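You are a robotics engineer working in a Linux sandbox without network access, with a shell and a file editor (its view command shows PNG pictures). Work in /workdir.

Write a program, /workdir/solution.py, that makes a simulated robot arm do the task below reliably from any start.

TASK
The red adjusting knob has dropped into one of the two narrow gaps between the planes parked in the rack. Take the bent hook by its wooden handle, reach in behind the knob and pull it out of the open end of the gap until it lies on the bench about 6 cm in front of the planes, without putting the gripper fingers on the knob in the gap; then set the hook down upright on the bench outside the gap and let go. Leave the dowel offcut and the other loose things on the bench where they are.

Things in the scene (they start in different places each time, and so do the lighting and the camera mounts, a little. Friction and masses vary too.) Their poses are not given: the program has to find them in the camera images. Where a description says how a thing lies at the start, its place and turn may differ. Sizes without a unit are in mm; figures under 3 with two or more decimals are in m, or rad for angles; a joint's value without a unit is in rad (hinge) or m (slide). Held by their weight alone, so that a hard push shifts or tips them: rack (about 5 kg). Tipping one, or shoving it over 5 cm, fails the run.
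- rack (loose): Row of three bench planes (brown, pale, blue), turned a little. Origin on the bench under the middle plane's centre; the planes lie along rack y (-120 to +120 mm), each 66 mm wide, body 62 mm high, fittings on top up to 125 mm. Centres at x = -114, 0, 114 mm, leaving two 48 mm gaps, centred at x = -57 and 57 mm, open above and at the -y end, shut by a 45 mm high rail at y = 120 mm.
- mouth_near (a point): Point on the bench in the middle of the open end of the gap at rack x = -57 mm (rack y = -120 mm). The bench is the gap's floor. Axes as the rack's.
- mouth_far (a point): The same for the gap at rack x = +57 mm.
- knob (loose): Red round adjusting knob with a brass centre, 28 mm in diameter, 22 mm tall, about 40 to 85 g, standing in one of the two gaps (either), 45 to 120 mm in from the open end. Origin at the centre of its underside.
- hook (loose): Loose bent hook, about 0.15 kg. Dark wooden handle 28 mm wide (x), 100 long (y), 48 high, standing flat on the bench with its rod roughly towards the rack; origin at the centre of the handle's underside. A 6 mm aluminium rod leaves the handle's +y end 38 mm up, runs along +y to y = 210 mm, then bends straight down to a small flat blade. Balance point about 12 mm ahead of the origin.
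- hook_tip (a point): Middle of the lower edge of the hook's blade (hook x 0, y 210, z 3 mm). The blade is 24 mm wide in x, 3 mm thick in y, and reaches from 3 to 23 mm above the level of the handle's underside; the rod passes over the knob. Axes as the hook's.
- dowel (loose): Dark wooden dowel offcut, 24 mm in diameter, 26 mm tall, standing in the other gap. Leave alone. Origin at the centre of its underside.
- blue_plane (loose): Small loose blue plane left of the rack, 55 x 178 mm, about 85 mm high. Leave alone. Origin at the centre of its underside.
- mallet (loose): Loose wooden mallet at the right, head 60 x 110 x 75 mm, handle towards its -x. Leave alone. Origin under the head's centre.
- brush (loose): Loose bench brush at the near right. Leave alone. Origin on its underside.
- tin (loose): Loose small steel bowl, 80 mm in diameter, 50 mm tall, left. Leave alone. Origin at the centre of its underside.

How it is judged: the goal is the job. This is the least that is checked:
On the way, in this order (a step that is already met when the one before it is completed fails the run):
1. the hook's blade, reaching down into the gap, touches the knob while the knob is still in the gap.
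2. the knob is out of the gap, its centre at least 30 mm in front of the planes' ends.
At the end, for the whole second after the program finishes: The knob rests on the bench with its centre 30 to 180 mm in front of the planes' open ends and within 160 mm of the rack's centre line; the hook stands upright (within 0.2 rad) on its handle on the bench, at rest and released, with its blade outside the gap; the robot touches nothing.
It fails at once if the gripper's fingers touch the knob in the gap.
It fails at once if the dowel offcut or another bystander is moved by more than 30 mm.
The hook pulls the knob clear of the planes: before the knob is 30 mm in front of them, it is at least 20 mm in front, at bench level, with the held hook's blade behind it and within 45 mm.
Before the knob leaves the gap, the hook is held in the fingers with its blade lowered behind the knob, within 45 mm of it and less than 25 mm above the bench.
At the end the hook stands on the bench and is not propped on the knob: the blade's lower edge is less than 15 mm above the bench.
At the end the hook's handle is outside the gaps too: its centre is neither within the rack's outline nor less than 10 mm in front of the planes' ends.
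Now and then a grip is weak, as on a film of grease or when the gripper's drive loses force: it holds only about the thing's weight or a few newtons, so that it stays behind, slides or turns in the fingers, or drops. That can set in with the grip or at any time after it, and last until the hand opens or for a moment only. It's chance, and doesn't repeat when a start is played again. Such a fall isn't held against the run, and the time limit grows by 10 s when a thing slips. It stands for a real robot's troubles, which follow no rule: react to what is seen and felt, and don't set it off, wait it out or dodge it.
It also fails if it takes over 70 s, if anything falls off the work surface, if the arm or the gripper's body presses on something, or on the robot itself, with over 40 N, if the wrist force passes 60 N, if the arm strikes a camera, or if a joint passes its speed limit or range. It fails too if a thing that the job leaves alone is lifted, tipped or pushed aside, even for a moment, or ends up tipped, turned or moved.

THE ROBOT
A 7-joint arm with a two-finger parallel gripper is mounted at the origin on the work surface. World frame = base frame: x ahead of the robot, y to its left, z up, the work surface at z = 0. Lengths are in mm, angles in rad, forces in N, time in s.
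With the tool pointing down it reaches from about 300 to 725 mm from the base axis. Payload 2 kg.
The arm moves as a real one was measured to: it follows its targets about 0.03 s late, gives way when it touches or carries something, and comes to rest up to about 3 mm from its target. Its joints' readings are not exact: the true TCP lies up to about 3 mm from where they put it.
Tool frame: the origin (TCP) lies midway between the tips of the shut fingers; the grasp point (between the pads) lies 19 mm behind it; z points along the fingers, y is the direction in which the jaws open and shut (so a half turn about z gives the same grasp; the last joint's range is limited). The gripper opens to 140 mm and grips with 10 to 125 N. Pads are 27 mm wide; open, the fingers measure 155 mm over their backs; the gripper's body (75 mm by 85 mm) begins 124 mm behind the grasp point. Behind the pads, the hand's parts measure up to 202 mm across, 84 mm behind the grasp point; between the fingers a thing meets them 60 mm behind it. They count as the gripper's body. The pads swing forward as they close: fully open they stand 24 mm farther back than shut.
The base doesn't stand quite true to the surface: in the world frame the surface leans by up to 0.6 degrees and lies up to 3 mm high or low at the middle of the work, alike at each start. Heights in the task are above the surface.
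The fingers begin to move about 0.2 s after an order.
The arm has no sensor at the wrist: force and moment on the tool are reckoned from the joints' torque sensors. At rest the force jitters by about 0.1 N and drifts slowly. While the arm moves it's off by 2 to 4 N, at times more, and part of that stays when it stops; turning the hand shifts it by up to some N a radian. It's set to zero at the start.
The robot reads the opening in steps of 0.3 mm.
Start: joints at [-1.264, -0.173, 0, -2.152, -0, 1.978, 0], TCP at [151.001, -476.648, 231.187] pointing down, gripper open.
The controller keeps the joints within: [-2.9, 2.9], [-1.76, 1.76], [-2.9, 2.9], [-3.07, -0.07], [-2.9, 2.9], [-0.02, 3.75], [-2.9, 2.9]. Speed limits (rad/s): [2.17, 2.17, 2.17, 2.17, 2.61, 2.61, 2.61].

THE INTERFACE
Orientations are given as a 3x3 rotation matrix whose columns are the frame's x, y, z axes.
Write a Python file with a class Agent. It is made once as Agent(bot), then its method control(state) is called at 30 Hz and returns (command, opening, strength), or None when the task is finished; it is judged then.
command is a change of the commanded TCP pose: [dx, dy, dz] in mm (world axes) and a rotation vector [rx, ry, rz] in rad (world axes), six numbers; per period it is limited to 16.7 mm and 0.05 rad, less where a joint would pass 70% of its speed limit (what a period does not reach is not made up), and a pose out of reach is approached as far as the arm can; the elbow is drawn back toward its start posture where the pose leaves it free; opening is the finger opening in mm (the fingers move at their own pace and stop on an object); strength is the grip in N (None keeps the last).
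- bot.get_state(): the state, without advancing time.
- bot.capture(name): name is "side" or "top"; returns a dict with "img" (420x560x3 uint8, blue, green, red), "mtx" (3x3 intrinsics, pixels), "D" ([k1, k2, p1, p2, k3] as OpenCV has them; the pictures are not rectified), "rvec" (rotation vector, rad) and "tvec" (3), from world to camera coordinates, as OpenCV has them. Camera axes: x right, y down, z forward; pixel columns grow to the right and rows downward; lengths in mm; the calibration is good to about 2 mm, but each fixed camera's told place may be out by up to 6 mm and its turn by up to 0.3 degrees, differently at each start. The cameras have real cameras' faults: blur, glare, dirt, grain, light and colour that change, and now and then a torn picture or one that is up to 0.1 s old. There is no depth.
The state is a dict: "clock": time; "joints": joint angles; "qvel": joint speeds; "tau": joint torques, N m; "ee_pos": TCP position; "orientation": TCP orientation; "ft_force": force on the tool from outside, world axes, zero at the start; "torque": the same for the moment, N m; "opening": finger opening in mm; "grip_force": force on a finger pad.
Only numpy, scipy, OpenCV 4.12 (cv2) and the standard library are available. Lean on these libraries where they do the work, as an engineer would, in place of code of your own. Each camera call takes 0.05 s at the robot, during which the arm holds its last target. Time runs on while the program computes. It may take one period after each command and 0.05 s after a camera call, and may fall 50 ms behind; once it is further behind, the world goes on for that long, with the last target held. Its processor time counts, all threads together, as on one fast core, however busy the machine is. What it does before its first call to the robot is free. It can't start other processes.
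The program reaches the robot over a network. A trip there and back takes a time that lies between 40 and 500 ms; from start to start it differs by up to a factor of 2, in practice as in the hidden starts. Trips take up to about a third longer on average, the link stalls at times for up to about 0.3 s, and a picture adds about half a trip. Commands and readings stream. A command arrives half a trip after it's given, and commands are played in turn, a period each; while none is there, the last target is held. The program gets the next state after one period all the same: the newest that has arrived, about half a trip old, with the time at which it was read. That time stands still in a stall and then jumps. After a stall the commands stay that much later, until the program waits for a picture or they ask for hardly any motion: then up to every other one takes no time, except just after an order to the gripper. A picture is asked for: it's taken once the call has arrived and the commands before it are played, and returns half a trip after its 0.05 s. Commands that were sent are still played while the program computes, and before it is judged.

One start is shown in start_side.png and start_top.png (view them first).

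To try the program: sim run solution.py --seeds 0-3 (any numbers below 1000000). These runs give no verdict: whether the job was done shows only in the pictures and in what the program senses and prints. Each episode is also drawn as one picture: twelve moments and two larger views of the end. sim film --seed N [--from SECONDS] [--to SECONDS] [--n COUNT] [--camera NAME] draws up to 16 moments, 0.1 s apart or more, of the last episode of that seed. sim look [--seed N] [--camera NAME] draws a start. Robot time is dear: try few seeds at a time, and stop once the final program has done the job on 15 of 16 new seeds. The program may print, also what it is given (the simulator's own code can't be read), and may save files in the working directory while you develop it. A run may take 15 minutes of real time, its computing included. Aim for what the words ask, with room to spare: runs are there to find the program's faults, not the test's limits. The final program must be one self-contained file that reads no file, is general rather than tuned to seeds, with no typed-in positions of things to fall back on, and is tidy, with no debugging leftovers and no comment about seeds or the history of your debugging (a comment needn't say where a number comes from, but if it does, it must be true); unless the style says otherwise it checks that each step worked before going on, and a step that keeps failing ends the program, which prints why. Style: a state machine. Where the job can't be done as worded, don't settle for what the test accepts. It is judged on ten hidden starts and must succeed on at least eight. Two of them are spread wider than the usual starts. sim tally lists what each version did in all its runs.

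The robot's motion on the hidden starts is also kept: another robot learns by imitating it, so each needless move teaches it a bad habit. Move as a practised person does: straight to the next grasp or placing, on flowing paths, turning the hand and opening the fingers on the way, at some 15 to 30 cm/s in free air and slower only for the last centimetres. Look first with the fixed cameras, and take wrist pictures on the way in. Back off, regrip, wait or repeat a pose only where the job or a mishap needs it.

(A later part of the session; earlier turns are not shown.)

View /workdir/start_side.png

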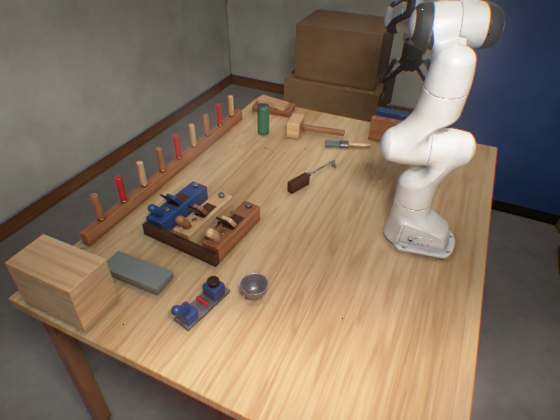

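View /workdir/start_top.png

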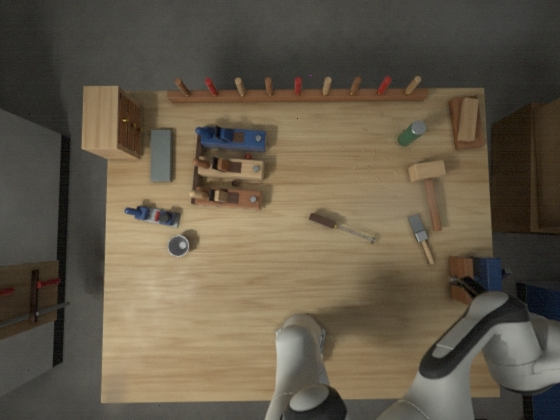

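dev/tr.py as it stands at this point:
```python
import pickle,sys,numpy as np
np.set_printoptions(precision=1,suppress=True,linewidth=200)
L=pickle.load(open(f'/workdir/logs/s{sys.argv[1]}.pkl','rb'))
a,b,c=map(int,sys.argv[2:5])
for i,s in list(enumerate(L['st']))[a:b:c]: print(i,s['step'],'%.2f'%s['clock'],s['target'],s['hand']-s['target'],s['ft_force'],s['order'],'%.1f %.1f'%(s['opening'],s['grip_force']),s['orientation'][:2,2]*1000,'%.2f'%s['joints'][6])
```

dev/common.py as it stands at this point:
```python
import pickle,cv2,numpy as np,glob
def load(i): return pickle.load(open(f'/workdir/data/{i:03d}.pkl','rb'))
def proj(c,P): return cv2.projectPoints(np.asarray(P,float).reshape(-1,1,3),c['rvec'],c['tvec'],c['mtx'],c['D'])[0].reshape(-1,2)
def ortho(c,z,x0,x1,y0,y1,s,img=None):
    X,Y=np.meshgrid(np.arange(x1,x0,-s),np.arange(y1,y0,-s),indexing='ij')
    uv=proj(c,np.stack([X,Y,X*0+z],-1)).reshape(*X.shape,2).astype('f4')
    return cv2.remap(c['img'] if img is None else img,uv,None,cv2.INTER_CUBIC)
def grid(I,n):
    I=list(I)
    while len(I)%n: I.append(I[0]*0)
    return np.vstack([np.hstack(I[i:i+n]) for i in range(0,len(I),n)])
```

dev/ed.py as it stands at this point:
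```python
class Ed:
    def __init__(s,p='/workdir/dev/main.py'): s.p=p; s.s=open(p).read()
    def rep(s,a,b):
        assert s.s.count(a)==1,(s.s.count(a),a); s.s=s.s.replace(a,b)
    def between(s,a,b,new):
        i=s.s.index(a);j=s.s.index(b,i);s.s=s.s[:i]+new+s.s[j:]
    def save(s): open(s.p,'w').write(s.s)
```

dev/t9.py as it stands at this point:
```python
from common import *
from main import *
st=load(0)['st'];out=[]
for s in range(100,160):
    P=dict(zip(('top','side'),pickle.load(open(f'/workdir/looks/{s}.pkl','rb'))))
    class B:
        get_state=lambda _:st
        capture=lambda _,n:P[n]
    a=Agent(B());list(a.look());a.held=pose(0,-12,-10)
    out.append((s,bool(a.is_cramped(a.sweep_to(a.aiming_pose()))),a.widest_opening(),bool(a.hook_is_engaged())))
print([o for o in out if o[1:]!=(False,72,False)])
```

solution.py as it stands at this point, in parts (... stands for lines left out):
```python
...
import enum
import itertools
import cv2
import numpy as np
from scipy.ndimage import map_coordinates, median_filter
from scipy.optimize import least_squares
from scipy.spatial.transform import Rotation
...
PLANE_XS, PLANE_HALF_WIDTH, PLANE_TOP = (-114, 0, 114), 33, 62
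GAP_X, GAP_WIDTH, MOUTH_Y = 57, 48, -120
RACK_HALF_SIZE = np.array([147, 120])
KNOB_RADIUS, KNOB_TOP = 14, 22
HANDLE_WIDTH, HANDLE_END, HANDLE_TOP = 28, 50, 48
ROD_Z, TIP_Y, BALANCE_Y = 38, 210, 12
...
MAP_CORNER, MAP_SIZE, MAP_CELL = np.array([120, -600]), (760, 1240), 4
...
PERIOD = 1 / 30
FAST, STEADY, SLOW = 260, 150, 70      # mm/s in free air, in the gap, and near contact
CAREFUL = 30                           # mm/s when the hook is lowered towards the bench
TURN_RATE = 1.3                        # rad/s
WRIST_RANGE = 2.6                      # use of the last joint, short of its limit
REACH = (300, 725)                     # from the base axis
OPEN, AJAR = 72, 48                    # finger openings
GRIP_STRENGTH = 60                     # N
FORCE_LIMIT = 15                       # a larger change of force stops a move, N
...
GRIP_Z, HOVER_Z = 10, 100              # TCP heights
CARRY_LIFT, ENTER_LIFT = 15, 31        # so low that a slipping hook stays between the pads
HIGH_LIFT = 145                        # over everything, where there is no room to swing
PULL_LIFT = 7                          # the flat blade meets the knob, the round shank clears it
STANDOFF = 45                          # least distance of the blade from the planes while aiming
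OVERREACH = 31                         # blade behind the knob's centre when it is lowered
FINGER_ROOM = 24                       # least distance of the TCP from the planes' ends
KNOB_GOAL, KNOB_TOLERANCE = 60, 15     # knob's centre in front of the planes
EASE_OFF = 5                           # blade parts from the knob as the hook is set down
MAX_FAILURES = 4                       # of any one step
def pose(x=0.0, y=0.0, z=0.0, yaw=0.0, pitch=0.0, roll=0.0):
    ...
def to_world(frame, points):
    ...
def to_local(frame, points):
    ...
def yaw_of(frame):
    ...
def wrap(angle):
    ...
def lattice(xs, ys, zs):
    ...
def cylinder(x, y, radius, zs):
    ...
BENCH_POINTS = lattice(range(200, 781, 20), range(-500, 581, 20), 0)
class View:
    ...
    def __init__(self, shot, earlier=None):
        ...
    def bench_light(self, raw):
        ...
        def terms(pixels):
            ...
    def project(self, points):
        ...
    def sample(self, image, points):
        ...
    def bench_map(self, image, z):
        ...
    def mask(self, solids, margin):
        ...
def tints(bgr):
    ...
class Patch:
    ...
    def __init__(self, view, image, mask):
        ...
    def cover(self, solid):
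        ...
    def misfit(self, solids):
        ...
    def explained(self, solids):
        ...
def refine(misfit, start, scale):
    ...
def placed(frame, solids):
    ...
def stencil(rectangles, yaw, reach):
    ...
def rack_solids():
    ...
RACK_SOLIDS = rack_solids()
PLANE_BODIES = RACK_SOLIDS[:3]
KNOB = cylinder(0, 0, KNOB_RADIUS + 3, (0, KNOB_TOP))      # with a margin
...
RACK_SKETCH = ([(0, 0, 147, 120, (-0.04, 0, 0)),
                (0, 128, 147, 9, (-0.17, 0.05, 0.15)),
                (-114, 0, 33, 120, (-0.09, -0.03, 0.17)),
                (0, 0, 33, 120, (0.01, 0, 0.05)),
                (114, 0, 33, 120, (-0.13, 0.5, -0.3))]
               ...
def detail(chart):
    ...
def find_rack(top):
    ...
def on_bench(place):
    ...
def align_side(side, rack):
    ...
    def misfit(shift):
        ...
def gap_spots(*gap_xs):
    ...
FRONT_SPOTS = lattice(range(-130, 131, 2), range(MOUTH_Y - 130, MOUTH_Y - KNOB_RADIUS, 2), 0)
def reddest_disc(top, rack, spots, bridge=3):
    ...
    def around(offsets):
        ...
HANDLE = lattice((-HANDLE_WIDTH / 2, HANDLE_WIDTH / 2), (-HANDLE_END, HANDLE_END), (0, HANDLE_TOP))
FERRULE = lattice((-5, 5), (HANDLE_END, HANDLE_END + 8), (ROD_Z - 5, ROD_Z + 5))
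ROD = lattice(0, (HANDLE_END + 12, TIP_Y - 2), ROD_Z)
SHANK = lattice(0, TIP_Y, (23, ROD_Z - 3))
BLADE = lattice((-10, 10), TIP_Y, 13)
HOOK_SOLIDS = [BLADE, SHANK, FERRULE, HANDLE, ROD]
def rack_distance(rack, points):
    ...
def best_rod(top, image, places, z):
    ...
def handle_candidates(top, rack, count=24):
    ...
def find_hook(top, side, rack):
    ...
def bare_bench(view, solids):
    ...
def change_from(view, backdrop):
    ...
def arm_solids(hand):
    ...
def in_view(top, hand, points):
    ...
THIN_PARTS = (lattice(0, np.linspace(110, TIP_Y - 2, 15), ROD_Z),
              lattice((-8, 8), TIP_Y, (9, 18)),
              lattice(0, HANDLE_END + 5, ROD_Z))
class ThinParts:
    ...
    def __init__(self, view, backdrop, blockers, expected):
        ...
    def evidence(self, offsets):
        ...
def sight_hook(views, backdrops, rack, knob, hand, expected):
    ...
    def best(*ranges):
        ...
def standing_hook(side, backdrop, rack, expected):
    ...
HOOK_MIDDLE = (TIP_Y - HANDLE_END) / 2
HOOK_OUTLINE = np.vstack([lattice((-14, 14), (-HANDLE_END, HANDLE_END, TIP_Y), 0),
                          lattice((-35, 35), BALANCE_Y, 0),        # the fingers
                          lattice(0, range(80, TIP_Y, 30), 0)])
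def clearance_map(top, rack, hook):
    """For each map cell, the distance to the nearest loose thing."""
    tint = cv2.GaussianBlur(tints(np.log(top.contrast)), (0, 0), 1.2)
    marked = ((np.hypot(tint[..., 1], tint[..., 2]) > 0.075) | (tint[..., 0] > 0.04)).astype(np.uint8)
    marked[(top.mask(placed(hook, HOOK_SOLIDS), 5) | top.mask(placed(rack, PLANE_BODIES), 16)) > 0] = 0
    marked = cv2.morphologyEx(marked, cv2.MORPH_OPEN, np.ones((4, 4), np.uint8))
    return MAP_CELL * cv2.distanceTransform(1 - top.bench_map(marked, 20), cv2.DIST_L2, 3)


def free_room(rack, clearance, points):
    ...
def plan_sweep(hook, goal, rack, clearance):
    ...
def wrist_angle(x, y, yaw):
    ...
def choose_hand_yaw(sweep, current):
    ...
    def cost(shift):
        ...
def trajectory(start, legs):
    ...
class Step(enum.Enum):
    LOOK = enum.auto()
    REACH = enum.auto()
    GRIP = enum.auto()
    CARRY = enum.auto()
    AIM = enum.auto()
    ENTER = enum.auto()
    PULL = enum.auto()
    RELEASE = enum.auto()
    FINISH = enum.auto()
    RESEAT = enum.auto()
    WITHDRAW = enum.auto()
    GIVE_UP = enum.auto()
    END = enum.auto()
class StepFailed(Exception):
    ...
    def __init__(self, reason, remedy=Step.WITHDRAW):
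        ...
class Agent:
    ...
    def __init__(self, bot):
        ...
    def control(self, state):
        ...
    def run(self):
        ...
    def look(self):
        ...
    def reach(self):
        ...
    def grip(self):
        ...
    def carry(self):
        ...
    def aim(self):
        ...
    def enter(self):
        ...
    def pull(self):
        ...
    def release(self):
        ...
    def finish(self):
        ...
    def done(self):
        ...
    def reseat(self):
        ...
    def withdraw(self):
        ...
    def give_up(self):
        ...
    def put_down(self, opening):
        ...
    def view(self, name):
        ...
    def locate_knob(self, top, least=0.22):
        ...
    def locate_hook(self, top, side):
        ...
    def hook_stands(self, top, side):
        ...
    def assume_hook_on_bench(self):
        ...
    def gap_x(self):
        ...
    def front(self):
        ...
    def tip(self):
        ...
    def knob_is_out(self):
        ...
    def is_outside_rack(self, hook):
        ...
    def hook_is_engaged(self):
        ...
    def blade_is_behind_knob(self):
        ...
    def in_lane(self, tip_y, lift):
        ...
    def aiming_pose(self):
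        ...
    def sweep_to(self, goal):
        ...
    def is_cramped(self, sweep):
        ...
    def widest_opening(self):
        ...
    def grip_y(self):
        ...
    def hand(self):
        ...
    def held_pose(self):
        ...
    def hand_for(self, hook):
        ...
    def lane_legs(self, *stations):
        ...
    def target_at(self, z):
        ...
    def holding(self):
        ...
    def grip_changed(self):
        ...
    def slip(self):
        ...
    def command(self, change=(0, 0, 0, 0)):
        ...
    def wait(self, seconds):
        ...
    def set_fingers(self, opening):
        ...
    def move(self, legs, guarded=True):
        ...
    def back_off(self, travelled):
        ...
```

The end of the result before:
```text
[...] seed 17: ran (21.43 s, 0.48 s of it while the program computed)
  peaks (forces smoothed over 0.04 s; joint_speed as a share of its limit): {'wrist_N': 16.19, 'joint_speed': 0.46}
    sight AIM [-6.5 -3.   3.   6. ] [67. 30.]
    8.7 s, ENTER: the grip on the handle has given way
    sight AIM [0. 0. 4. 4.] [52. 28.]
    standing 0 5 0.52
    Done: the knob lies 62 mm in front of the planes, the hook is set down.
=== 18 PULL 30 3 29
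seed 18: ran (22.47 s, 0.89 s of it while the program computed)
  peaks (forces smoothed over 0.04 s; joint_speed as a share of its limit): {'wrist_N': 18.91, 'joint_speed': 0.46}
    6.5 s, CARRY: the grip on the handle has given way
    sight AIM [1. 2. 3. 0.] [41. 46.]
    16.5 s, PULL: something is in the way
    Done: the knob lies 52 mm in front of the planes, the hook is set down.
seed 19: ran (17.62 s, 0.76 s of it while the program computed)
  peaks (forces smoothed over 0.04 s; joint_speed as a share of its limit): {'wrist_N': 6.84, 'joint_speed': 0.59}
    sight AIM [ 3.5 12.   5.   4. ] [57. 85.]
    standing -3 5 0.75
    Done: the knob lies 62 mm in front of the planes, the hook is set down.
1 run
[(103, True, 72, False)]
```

```bash
cd /workdir; python3 dev/tr.py 18 118 180 3 | cut -c1-120; python3 dev/tr.py 13 160 190 3| cut -c1-120; cat > dev/t10.py <<'E'
from common import *
from main import *
T=[]
for s in (103,148,140,129,134,115):
    top,side=map(View,pickle.load(open(f'/workdir/looks/{s}.pkl','rb')))
    rack=find_rack(top);align_side(side,rack);h=find_hook(top,side,rack);cl=clearance_map(top,rack,h)
    im=np.clip(top.bench_map(top.colour,20)*(110,145,175),0,255).astype('u1');im[(cl>0)&(cl<5)]=(0,255,0)
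    T.append(cv2.resize(im,None,fx=2,fy=2)[::-1,::-1])
cv2.imwrite('/workdir/m.png',grid(T,3))
E
python3 dev/t10.py
```

View /workdir/m.png

```text
118 GRIP 5.04 [ 516.8 -124.6   10.    -0.2] [ 0.1 -1.2 -0.1 -0. ] [ 0.5  0.2 -1.1] 0 53.9 0.0 [-1.  -1.5] 1.65
121 GRIP 5.12 [ 516.8 -124.6   10.    -0.2] [ 0.1 -1.3 -0.1 -0. ] [ 0.4 -0.1 -0.9] 0 35.0 0.0 [-1.  -1.4] 1.65
124 CARRY 5.22 [ 516.8 -124.6   10.    -0.2] [ 1.2 -1.7  1.2 -0. ] [ 0.9 -0.6 -0.8] 0 26.4 59.6 [ 1.9 -2.4] 1.64
127 CARRY 5.32 [ 516.8 -124.6   11.1   -0.2] [ 0.  -1.4 -0.8 -0. ] [ 0.8 -0.4  4.1] 0 26.4 60.4 [-0.4 -1.8] 1.64
130 CARRY 5.42 [ 516.7 -124.6   15.1   -0.2] [ 0.1 -1.4 -4.9 -0. ] [ 1.6 -1.2  0.8] 0 26.4 59.9 [-0.5 -1.8] 1.64
133 CARRY 5.53 [ 513.8 -124.4   21.2   -0.2] [  3.   -1.6 -10.9  -0. ] [ 1.6 -1.2  0.7] 0 26.4 59.9 [-0.5 -1.7] 1.64
136 CARRY 5.65 [ 500.7 -122.6   25.2   -0.2] [ 16.1  -3.4 -14.9  -0. ] [ 1.6 -1.2  0.7] 0 26.4 59.9 [-0.6 -1.7] 1.63
139 CARRY 5.71 [ 477.8 -118.7   26.2   -0.2] [ 39.   -7.3 -15.9  -0. ] [ 1.7 -1.2  0.7] 0 26.4 59.9 [-0.6 -1.7] 1.63
142 CARRY 5.84 [ 452.4 -113.8   26.4   -0.2] [ 64.5 -12.1 -16.   -0.1] [ 1.4 -1.1 -1.8] 0 26.4 59.7 [-0.5 -1.6] 1.63
145 CARRY 5.92 [ 427.2 -109.    28.4   -0.1] [ 90.2 -17.1 -17.1  -0.1] [ 0.9 -0.9 -2.2] 0 26.4 59.5 [ 1.2 -1.5] 1.63
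148 CARRY 6.05 [ 414.7 -106.6   30.    -0.1] [102.1 -19.8 -11.1  -0.1] [ 2.4 -0.9 -2.2] 0 25.7 64.8 [ 2.5 -2.1] 1.61
151 CARRY 6.15 [ 414.7 -106.6   30.    -0.1] [ 91.9 -18.5  -4.7  -0.1] [ 5.  -1.6  0.6] 0 25.7 64.9 [-1.  -1.6] 1.59
154 CARRY 6.23 [ 414.7 -106.6   30.    -0.1] [ 71.7 -15.3  -3.3  -0.1] [ 3.5 -1.3 -2.5] 0 25.7 64.9 [-8.4 -0.5] 1.55
157 CARRY 6.34 [ 414.7 -106.6   30.    -0.1] [41.  -9.6 -4.2 -0. ] [ 0.7  0.7 -1.7] 0 25.7 64.9 [-8.6 -1.4] 1.50
160 CARRY 6.44 [ 414.7 -106.6   30.    -0.1] [15.1 -4.8 -3.5 -0. ] [-0.6  0.5 -1.7] 0 25.7 64.9 [-6.7 -2.3] 1.47
163 RESEAT 6.54 [ 414.7 -106.6   27.    -0.1] [-3.  -1.4  3.3 -0. ] [-2.5  1.1 -0.9] 0 25.7 64.9 [-4.1 -3.8] 1.44
166 RESEAT 6.65 [ 414.7 -106.6   25.2   -0.1] [-3.3 -0.7  7.4  0. ] [0.8 0.4 0.1] 0 25.7 64.9 [ 0.7 -5. ] 1.44
169 RESEAT 6.73 [ 414.7 -106.6   24.    -0.1] [-0.7 -1.   6.9  0. ] [ 1.8 -0.2 -0.9] 0 25.7 64.9 [-1.  -1.9] 1.44
172 RESEAT 6.83 [ 414.7 -106.6   22.1   -0.1] [-0.5 -1.4  7.  -0. ] [ 0.7  0.3 -1.7] 0 25.7 64.9 [-2.7  0. ] 1.44
175 RESEAT 6.88 [ 414.7 -106.6   21.5   -0.1] [-0.4 -1.4  7.8 -0. ] [ 0.4  0.4 -0.8] 0 25.7 64.9 [-2.2  0.1] 1.44
178 RESEAT 7.02 [ 414.7 -106.6   21.4   -0.1] [-0.2 -0.7  7.9  0. ] [0.5 0.6 0.1] 0 25.7 64.9 [-1.6  0.3] 1.44
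160 ENTER 6.78 [629.2 -97.9  42.2  -0.1] [  2.5 -39.4  -0.7   0. ] [0.7 1.9 0.1] 0 26.4 59.4 [-0.9 -0.2] 1.45
163 ENTER 6.96 [629.6 -83.   42.2  -0.1] [  1.3 -35.5  -0.8   0. ] [ 1.5  4.4 -1.4] 0 26.4 59.4 [-2.6  1.1] 1.47
166 ENTER 7.06 [630.5 -68.   42.2  -0.1] [  0.2 -43.3  -0.2   0. ] [4.3 1.  0.8] 0 26.4 59.4 [-1.6  0.6] 1.49
169 ENTER 7.13 [631.6 -53.   42.2  -0.1] [ -1.7 -53.8  -0.4   0. ] [ 4.  -1.7 -0.1] 0 26.4 59.4 [-2.   0.9] 1.49
172 ENTER 7.25 [632.4 -41.8  42.2  -0.1] [ -2.7 -44.9  -0.8   0. ] [1.6 0.3 0.2] 0 27.8 12.0 [-2.   2.7] 1.52
175 ENTER 7.36 [632.5 -40.6  42.2  -0.1] [ -1.3 -25.2  -0.4   0. ] [2.2 2.7 0.6] 0 26.1 64.7 [-1.3  3.3] 1.56
178 ENTER 7.45 [632.5 -40.6  42.2  -0.1] [ -0.4 -12.7  -0.3   0. ] [ 2.2  2.  -0.2] 0 26.1 64.7 [-1.4  3.8] 1.58
181 ENTER 7.56 [632.5 -40.6  42.2  -0.1] [ 0.4 -0.6 -0.5  0. ] [ 2.8  1.9 -0.2] 0 26.1 64.7 [-1.5  4.1] 1.60
184 ENTER 7.64 [632.5 -40.6  42.2  -0.1] [ 0.6  3.8 -0.5  0. ] [ 2.6  3.3 -0.5] 0 26.1 64.7 [-1.5  3.9] 1.60
187 RESEAT 7.75 [632.5 -40.6  40.2  -0.1] [ 0.4 -0.1  1.4 -0. ] [ 3.2  1.1 -0.1] 0 26.1 64.7 [-1.6  1.6] 1.60
```

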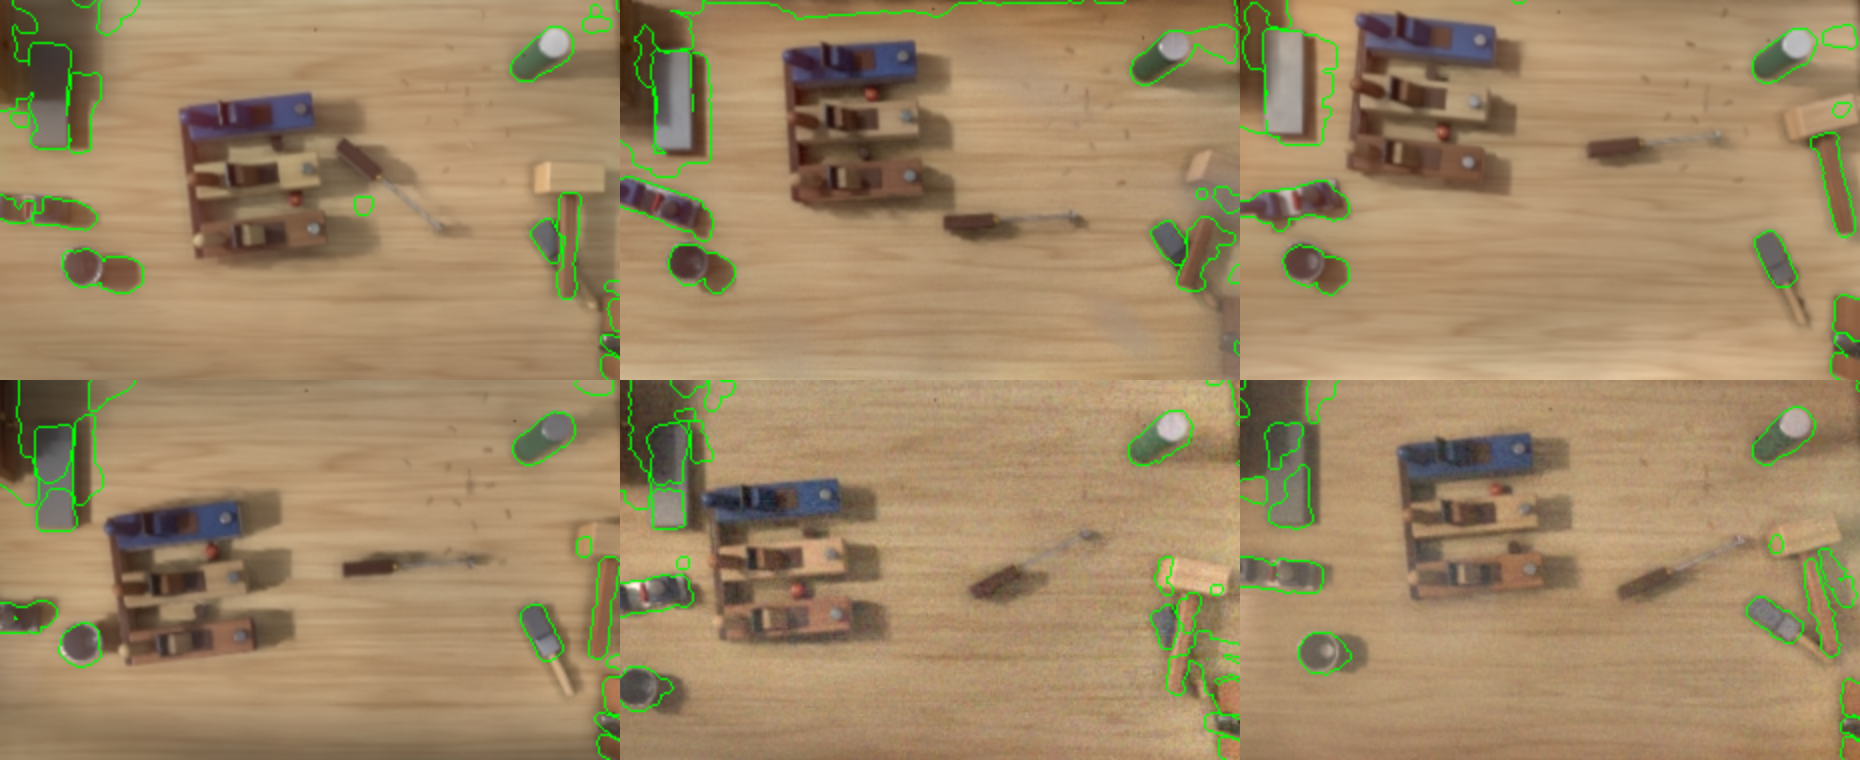

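```bash
cd /workdir/dev; python3 - <<'E'
from ed import Ed
e=Ed()
e.between("    tint = cv2.GaussianBlur(tints(np.log(top.contrast","    marked[(top",'''    marked = np.ones(top.colour.shape[:2], np.uint8)
    for image in (top.colour, top.contrast):
        tint = cv2.GaussianBlur(tints(np.log(image)), (0, 0), 1.2)
        marked &= (np.hypot(tint[..., 1], tint[..., 2]) > 0.075) | (tint[..., 0] > 0.035)
''')
e.save()
E
cd ..; OPENBLAS_NUM_THREADS=1 python3 dev/t9.py | tail -1
grep -v '#DBG' dev/main.py | python3 -c "import sys;print(sys.stdin.read().rstrip())" > solution.py; grep -n -i -E "DBG|seed|step_name|open\(" solution.py; awk 'length>120' solution.py; wc -l solution.py; sim run solution.py --seeds 2000-2007 | grep -v printed
```

```text
[]
997 solution.py
seed 2000: ran (16.25 s, 0.51 s of it while the program computed)
  peaks (forces smoothed over 0.04 s; joint_speed as a share of its limit): {'wrist_N': 5.33, 'joint_speed': 0.51}
    Done: the knob lies 62 mm in front of the planes, the hook is set down.
seed 2001: ran (16.6 s, 0.62 s of it while the program computed)
  peaks (forces smoothed over 0.04 s; joint_speed as a share of its limit): {'wrist_N': 5.5, 'joint_speed': 0.57}
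    Done: the knob lies 60 mm in front of the planes, the hook is set down.
seed 2002: ran (16.55 s, 0.97 s of it while the program computed)
  peaks (forces smoothed over 0.04 s; joint_speed as a share of its limit): {'wrist_N': 5.34, 'joint_speed': 0.55}
    Done: the knob lies 60 mm in front of the planes, the hook is set down.
seed 2003: ran (16.49 s, 0.39 s of it while the program computed)
  peaks (forces smoothed over 0.04 s; joint_speed as a share of its limit): {'wrist_N': 5.78, 'joint_speed': 0.51}
    Done: the knob lies 60 mm in front of the planes, the hook is set down.
seed 2004: ran (15.33 s, 0.55 s of it while the program computed)
  peaks (forces smoothed over 0.04 s; joint_speed as a share of its limit): {'wrist_N': 5.59, 'joint_speed': 0.53}
    Done: the knob lies 64 mm in front of the planes, the hook is set down.
seed 2005: ran (16.31 s, 0.46 s of it while the program computed)
  peaks (forces smoothed over 0.04 s; joint_speed as a share of its limit): {'wrist_N': 5.93, 'joint_speed': 0.52}
    Done: the knob lies 62 mm in front of the planes, the hook is set down.
seed 2006: ran (15.3 s, 0.49 s of it while the program computed)
  peaks (forces smoothed over 0.04 s; joint_speed as a share of its limit): {'wrist_N': 5.29, 'joint_speed': 0.48}
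    Done: the knob lies 60 mm in front of the planes, the hook is set down.
seed 2007: ran (15.37 s, 0.75 s of it while the program computed)
  peaks (forces smoothed over 0.04 s; joint_speed as a share of its limit): {'wrist_N': 4.19, 'joint_speed': 0.53}
    Done: the knob lies 60 mm in front of the planes, the hook is set down.
seed 2000 drawn, picture: /workdir/pics/film_58_2000.png
seed 2001 drawn, picture: /workdir/pics/film_58_2001.png
seed 2002 drawn, picture: /workdir/pics/film_58_2002.png
seed 2003 drawn, picture: /workdir/pics/film_58_2003.png
seed 2004 drawn, picture: /workdir/pics/film_58_2004.png
seed 2005 drawn, picture: /workdir/pics/film_58_2005.png
seed 2006 drawn, picture: /workdir/pics/film_58_2006.png
seed 2007 drawn, picture: /workdir/pics/film_58_2007.png
8 run
```

```bash
cd /workdir; sim run solution.py --seeds 2008-2015 | grep -vE "printed|drawn"; for s in $(seq 2000 2015); do mv $(sim look --seed $s --camera top | awk '{print $2}') looks/${s}_top.png; done; python3 - <<'E'
import cv2,glob,numpy as np
for name,R in(('m',range(2000,2008)),('m2',range(2008,2016))):
    T=[]
    for s in R:
        f=cv2.imread(glob.glob(f'pics/film_*_{s}.png')[0]);a=cv2.resize(cv2.imread(f'looks/{s}_top.png'),(600,450))[105:305,110:510]
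        a=cv2.convertScaleAbs(a,alpha=180/np.median(a[...,2]));cv2.putText(a,str(s),(150,190),0,.6,(0,0,255),2)
        T.append(np.hstack([a,f[675+105:675+305,110:510],f[675+110:675+310,600+160:600+360]]))
    cv2.imwrite(name+'.png',np.vstack([np.hstack(T[i:i+2]) for i in range(0,8,2)]))
E
sim tally | tail -30
```

View /workdir/m.png

View /workdir/m2.png

```text
seed 2008: ran (16.46 s, 0.45 s of it while the program computed)
  peaks (forces smoothed over 0.04 s; joint_speed as a share of its limit): {'wrist_N': 5.5, 'joint_speed': 0.56}
    Done: the knob lies 64 mm in front of the planes, the hook is set down.
seed 2009: ran (15.52 s, 0.59 s of it while the program computed)
  peaks (forces smoothed over 0.04 s; joint_speed as a share of its limit): {'wrist_N': 6.13, 'joint_speed': 0.49}
    Done: the knob lies 62 mm in front of the planes, the hook is set down.
seed 2010: ran (15.77 s, 0.5 s of it while the program computed)
  peaks (forces smoothed over 0.04 s; joint_speed as a share of its limit): {'wrist_N': 5.71, 'joint_speed': 0.48}
    Done: the knob lies 60 mm in front of the planes, the hook is set down.
seed 2011: ran (17.01 s, 0.78 s of it while the program computed)
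  peaks (forces smoothed over 0.04 s; joint_speed as a share of its limit): {'wrist_N': 5.17, 'joint_speed': 0.49}
    Done: the knob lies 60 mm in front of the planes, the hook is set down.
seed 2012: ran (14.15 s, 0.49 s of it while the program computed)
  peaks (forces smoothed over 0.04 s; joint_speed as a share of its limit): {'wrist_N': 5.16, 'joint_speed': 0.59}
    Done: the knob lies 60 mm in front of the planes, the hook is set down.
seed 2013: ran (14.83 s, 0.5 s of it while the program computed)
  peaks (forces smoothed over 0.04 s; joint_speed as a share of its limit): {'wrist_N': 5.87, 'joint_speed': 0.64}
    Done: the knob lies 60 mm in front of the planes, the hook is set down.
seed 2014: ran (17.51 s, 0.45 s of it while the program computed)
  peaks (forces smoothed over 0.04 s; joint_speed as a share of its limit): {'wrist_N': 4.9, 'joint_speed': 0.54}
    Done: the knob lies 60 mm in front of the planes, the hook is set down.
seed 2015: ran (15.79 s, 0.62 s of it while the program computed)
  peaks (forces smoothed over 0.04 s; joint_speed as a share of its limit): {'wrist_N': 5.2, 'joint_speed': 0.5}
    Done: the knob lies 58 mm in front of the planes, the hook is set down.
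8 run
versions 1-7: 27 runs
version 8, dev/_run.py: 1 runs, on seeds 8; peak wrist force 6 N, highest fall 2 mm, largest shift of a thing to be left alone 0 mm
version 9, dev/_run.py: 1 runs, on seeds 9; peak wrist force 6 N, highest fall 2 mm, largest shift of a thing to be left alone 0 mm
version 10, dev/_run.py: 1 runs, on seeds 7; peak wrist force 15 N, highest fall 4 mm, largest shift of a thing to be left alone 0 mm
version 11, dev/_run.py: 1 runs, on seeds 10; peak wrist force 5 N, highest fall 0 mm, largest shift of a thing to be left alone 0 mm
version 12, dev/_run.py: 1 runs, on seeds 11; peak wrist force 13 N, highest fall 8 mm, largest shift of a thing to be left alone 0 mm
version 13, dev/_run.py: 1 runs, on seeds 12; peak wrist force 20 N, highest fall 2 mm, largest shift of a thing to be left alone 0 mm
version 14, dev/_run.py: 8 runs, on seeds 103,106,114,116,123,138,148,150; peak wrist force 7 N, highest fall 0 mm, largest shift of a thing to be left alone 0 mm
version 15, dev/_run.py: 6 runs, on seeds 13-16,123,148; peak wrist force 9 N, highest fall 0 mm, largest shift of a thing to be left alone 0 mm
version 16, dev/_run.py: 1 runs, on seeds 17; peak wrist force 16 N, highest fall 14 mm, largest shift of a thing to be left alone 0 mm
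version 17, dev/_run.py: 1 runs, on seeds 18; peak wrist force 19 N, highest fall 1 mm, largest shift of a thing to be left alone 0 mm
version 18, dev/_run.py: 1 runs, on seeds 19; peak wrist force 7 N, highest fall 0 mm, largest shift of a thing to be left alone 0 mm
version 19, solution.py as it stands: 16 runs, on seeds 2000-2015; peak wrist force 6 N, highest fall 0 mm, largest shift of a thing to be left alone 0 mm
```

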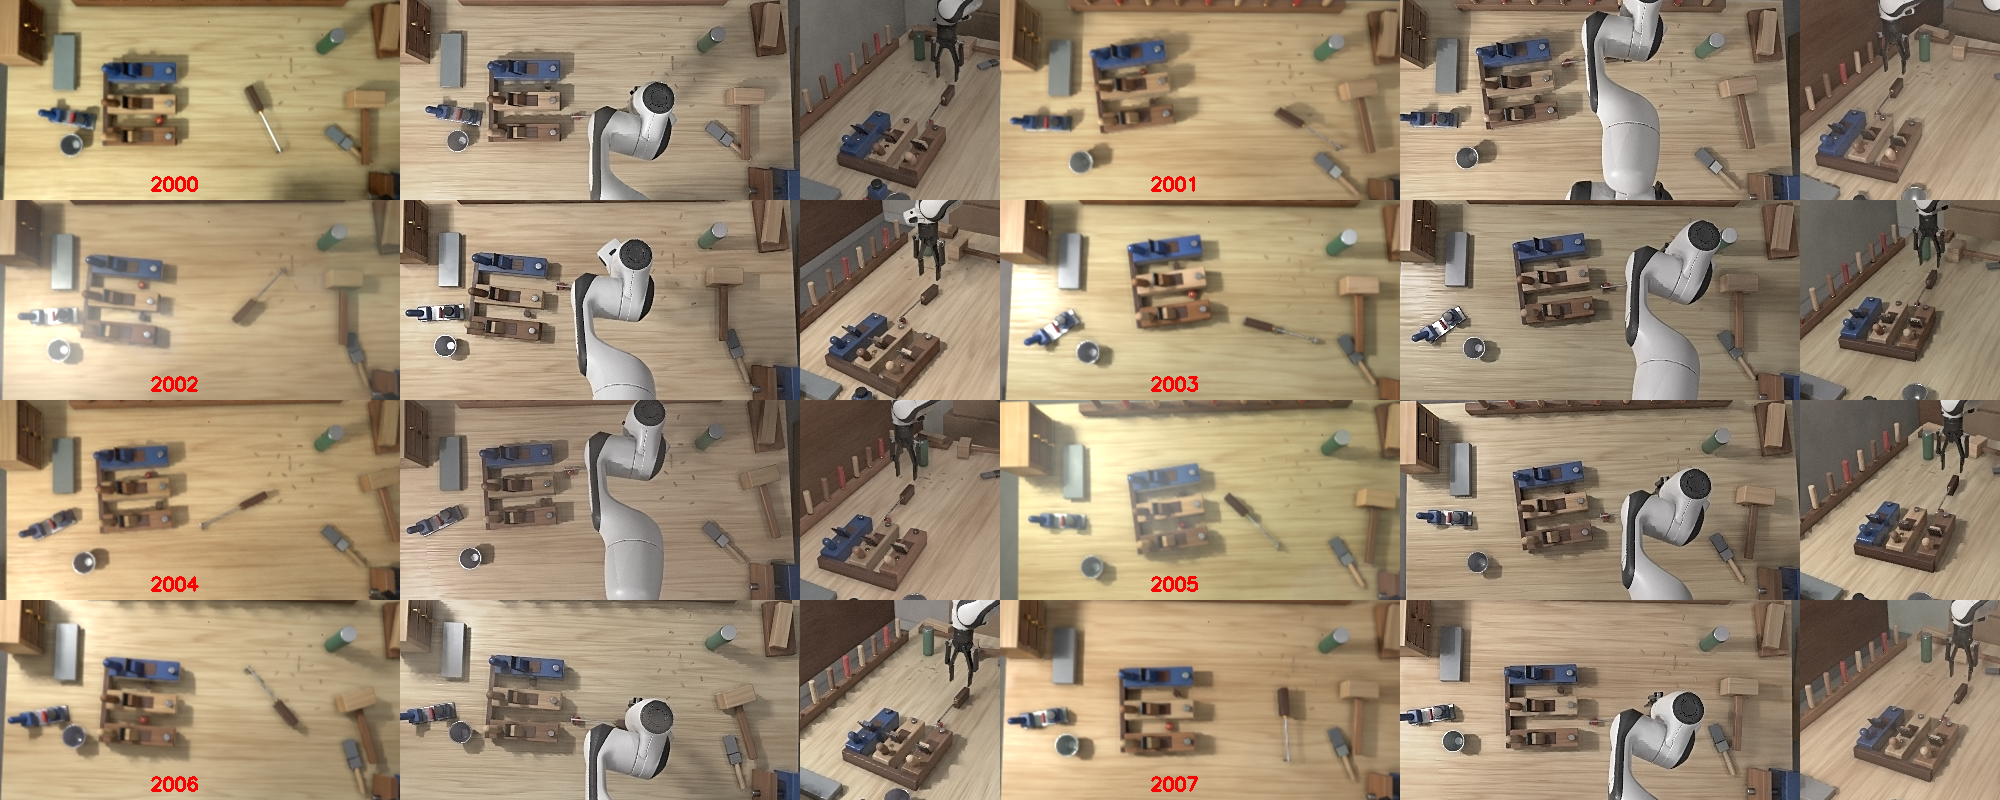

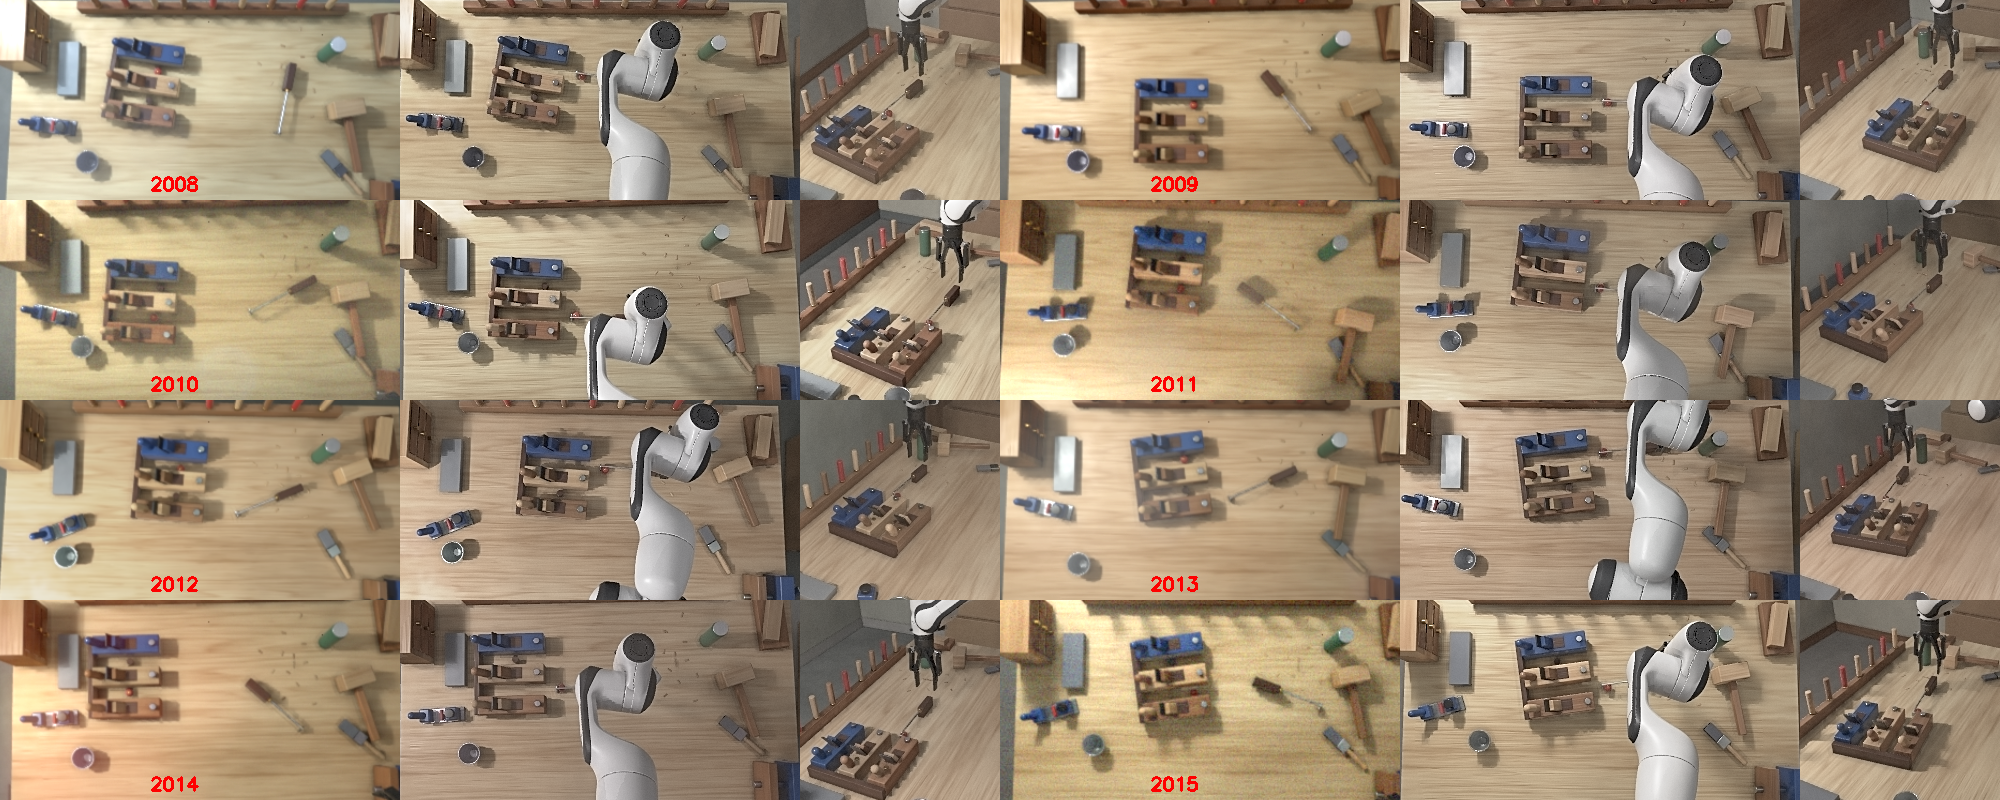

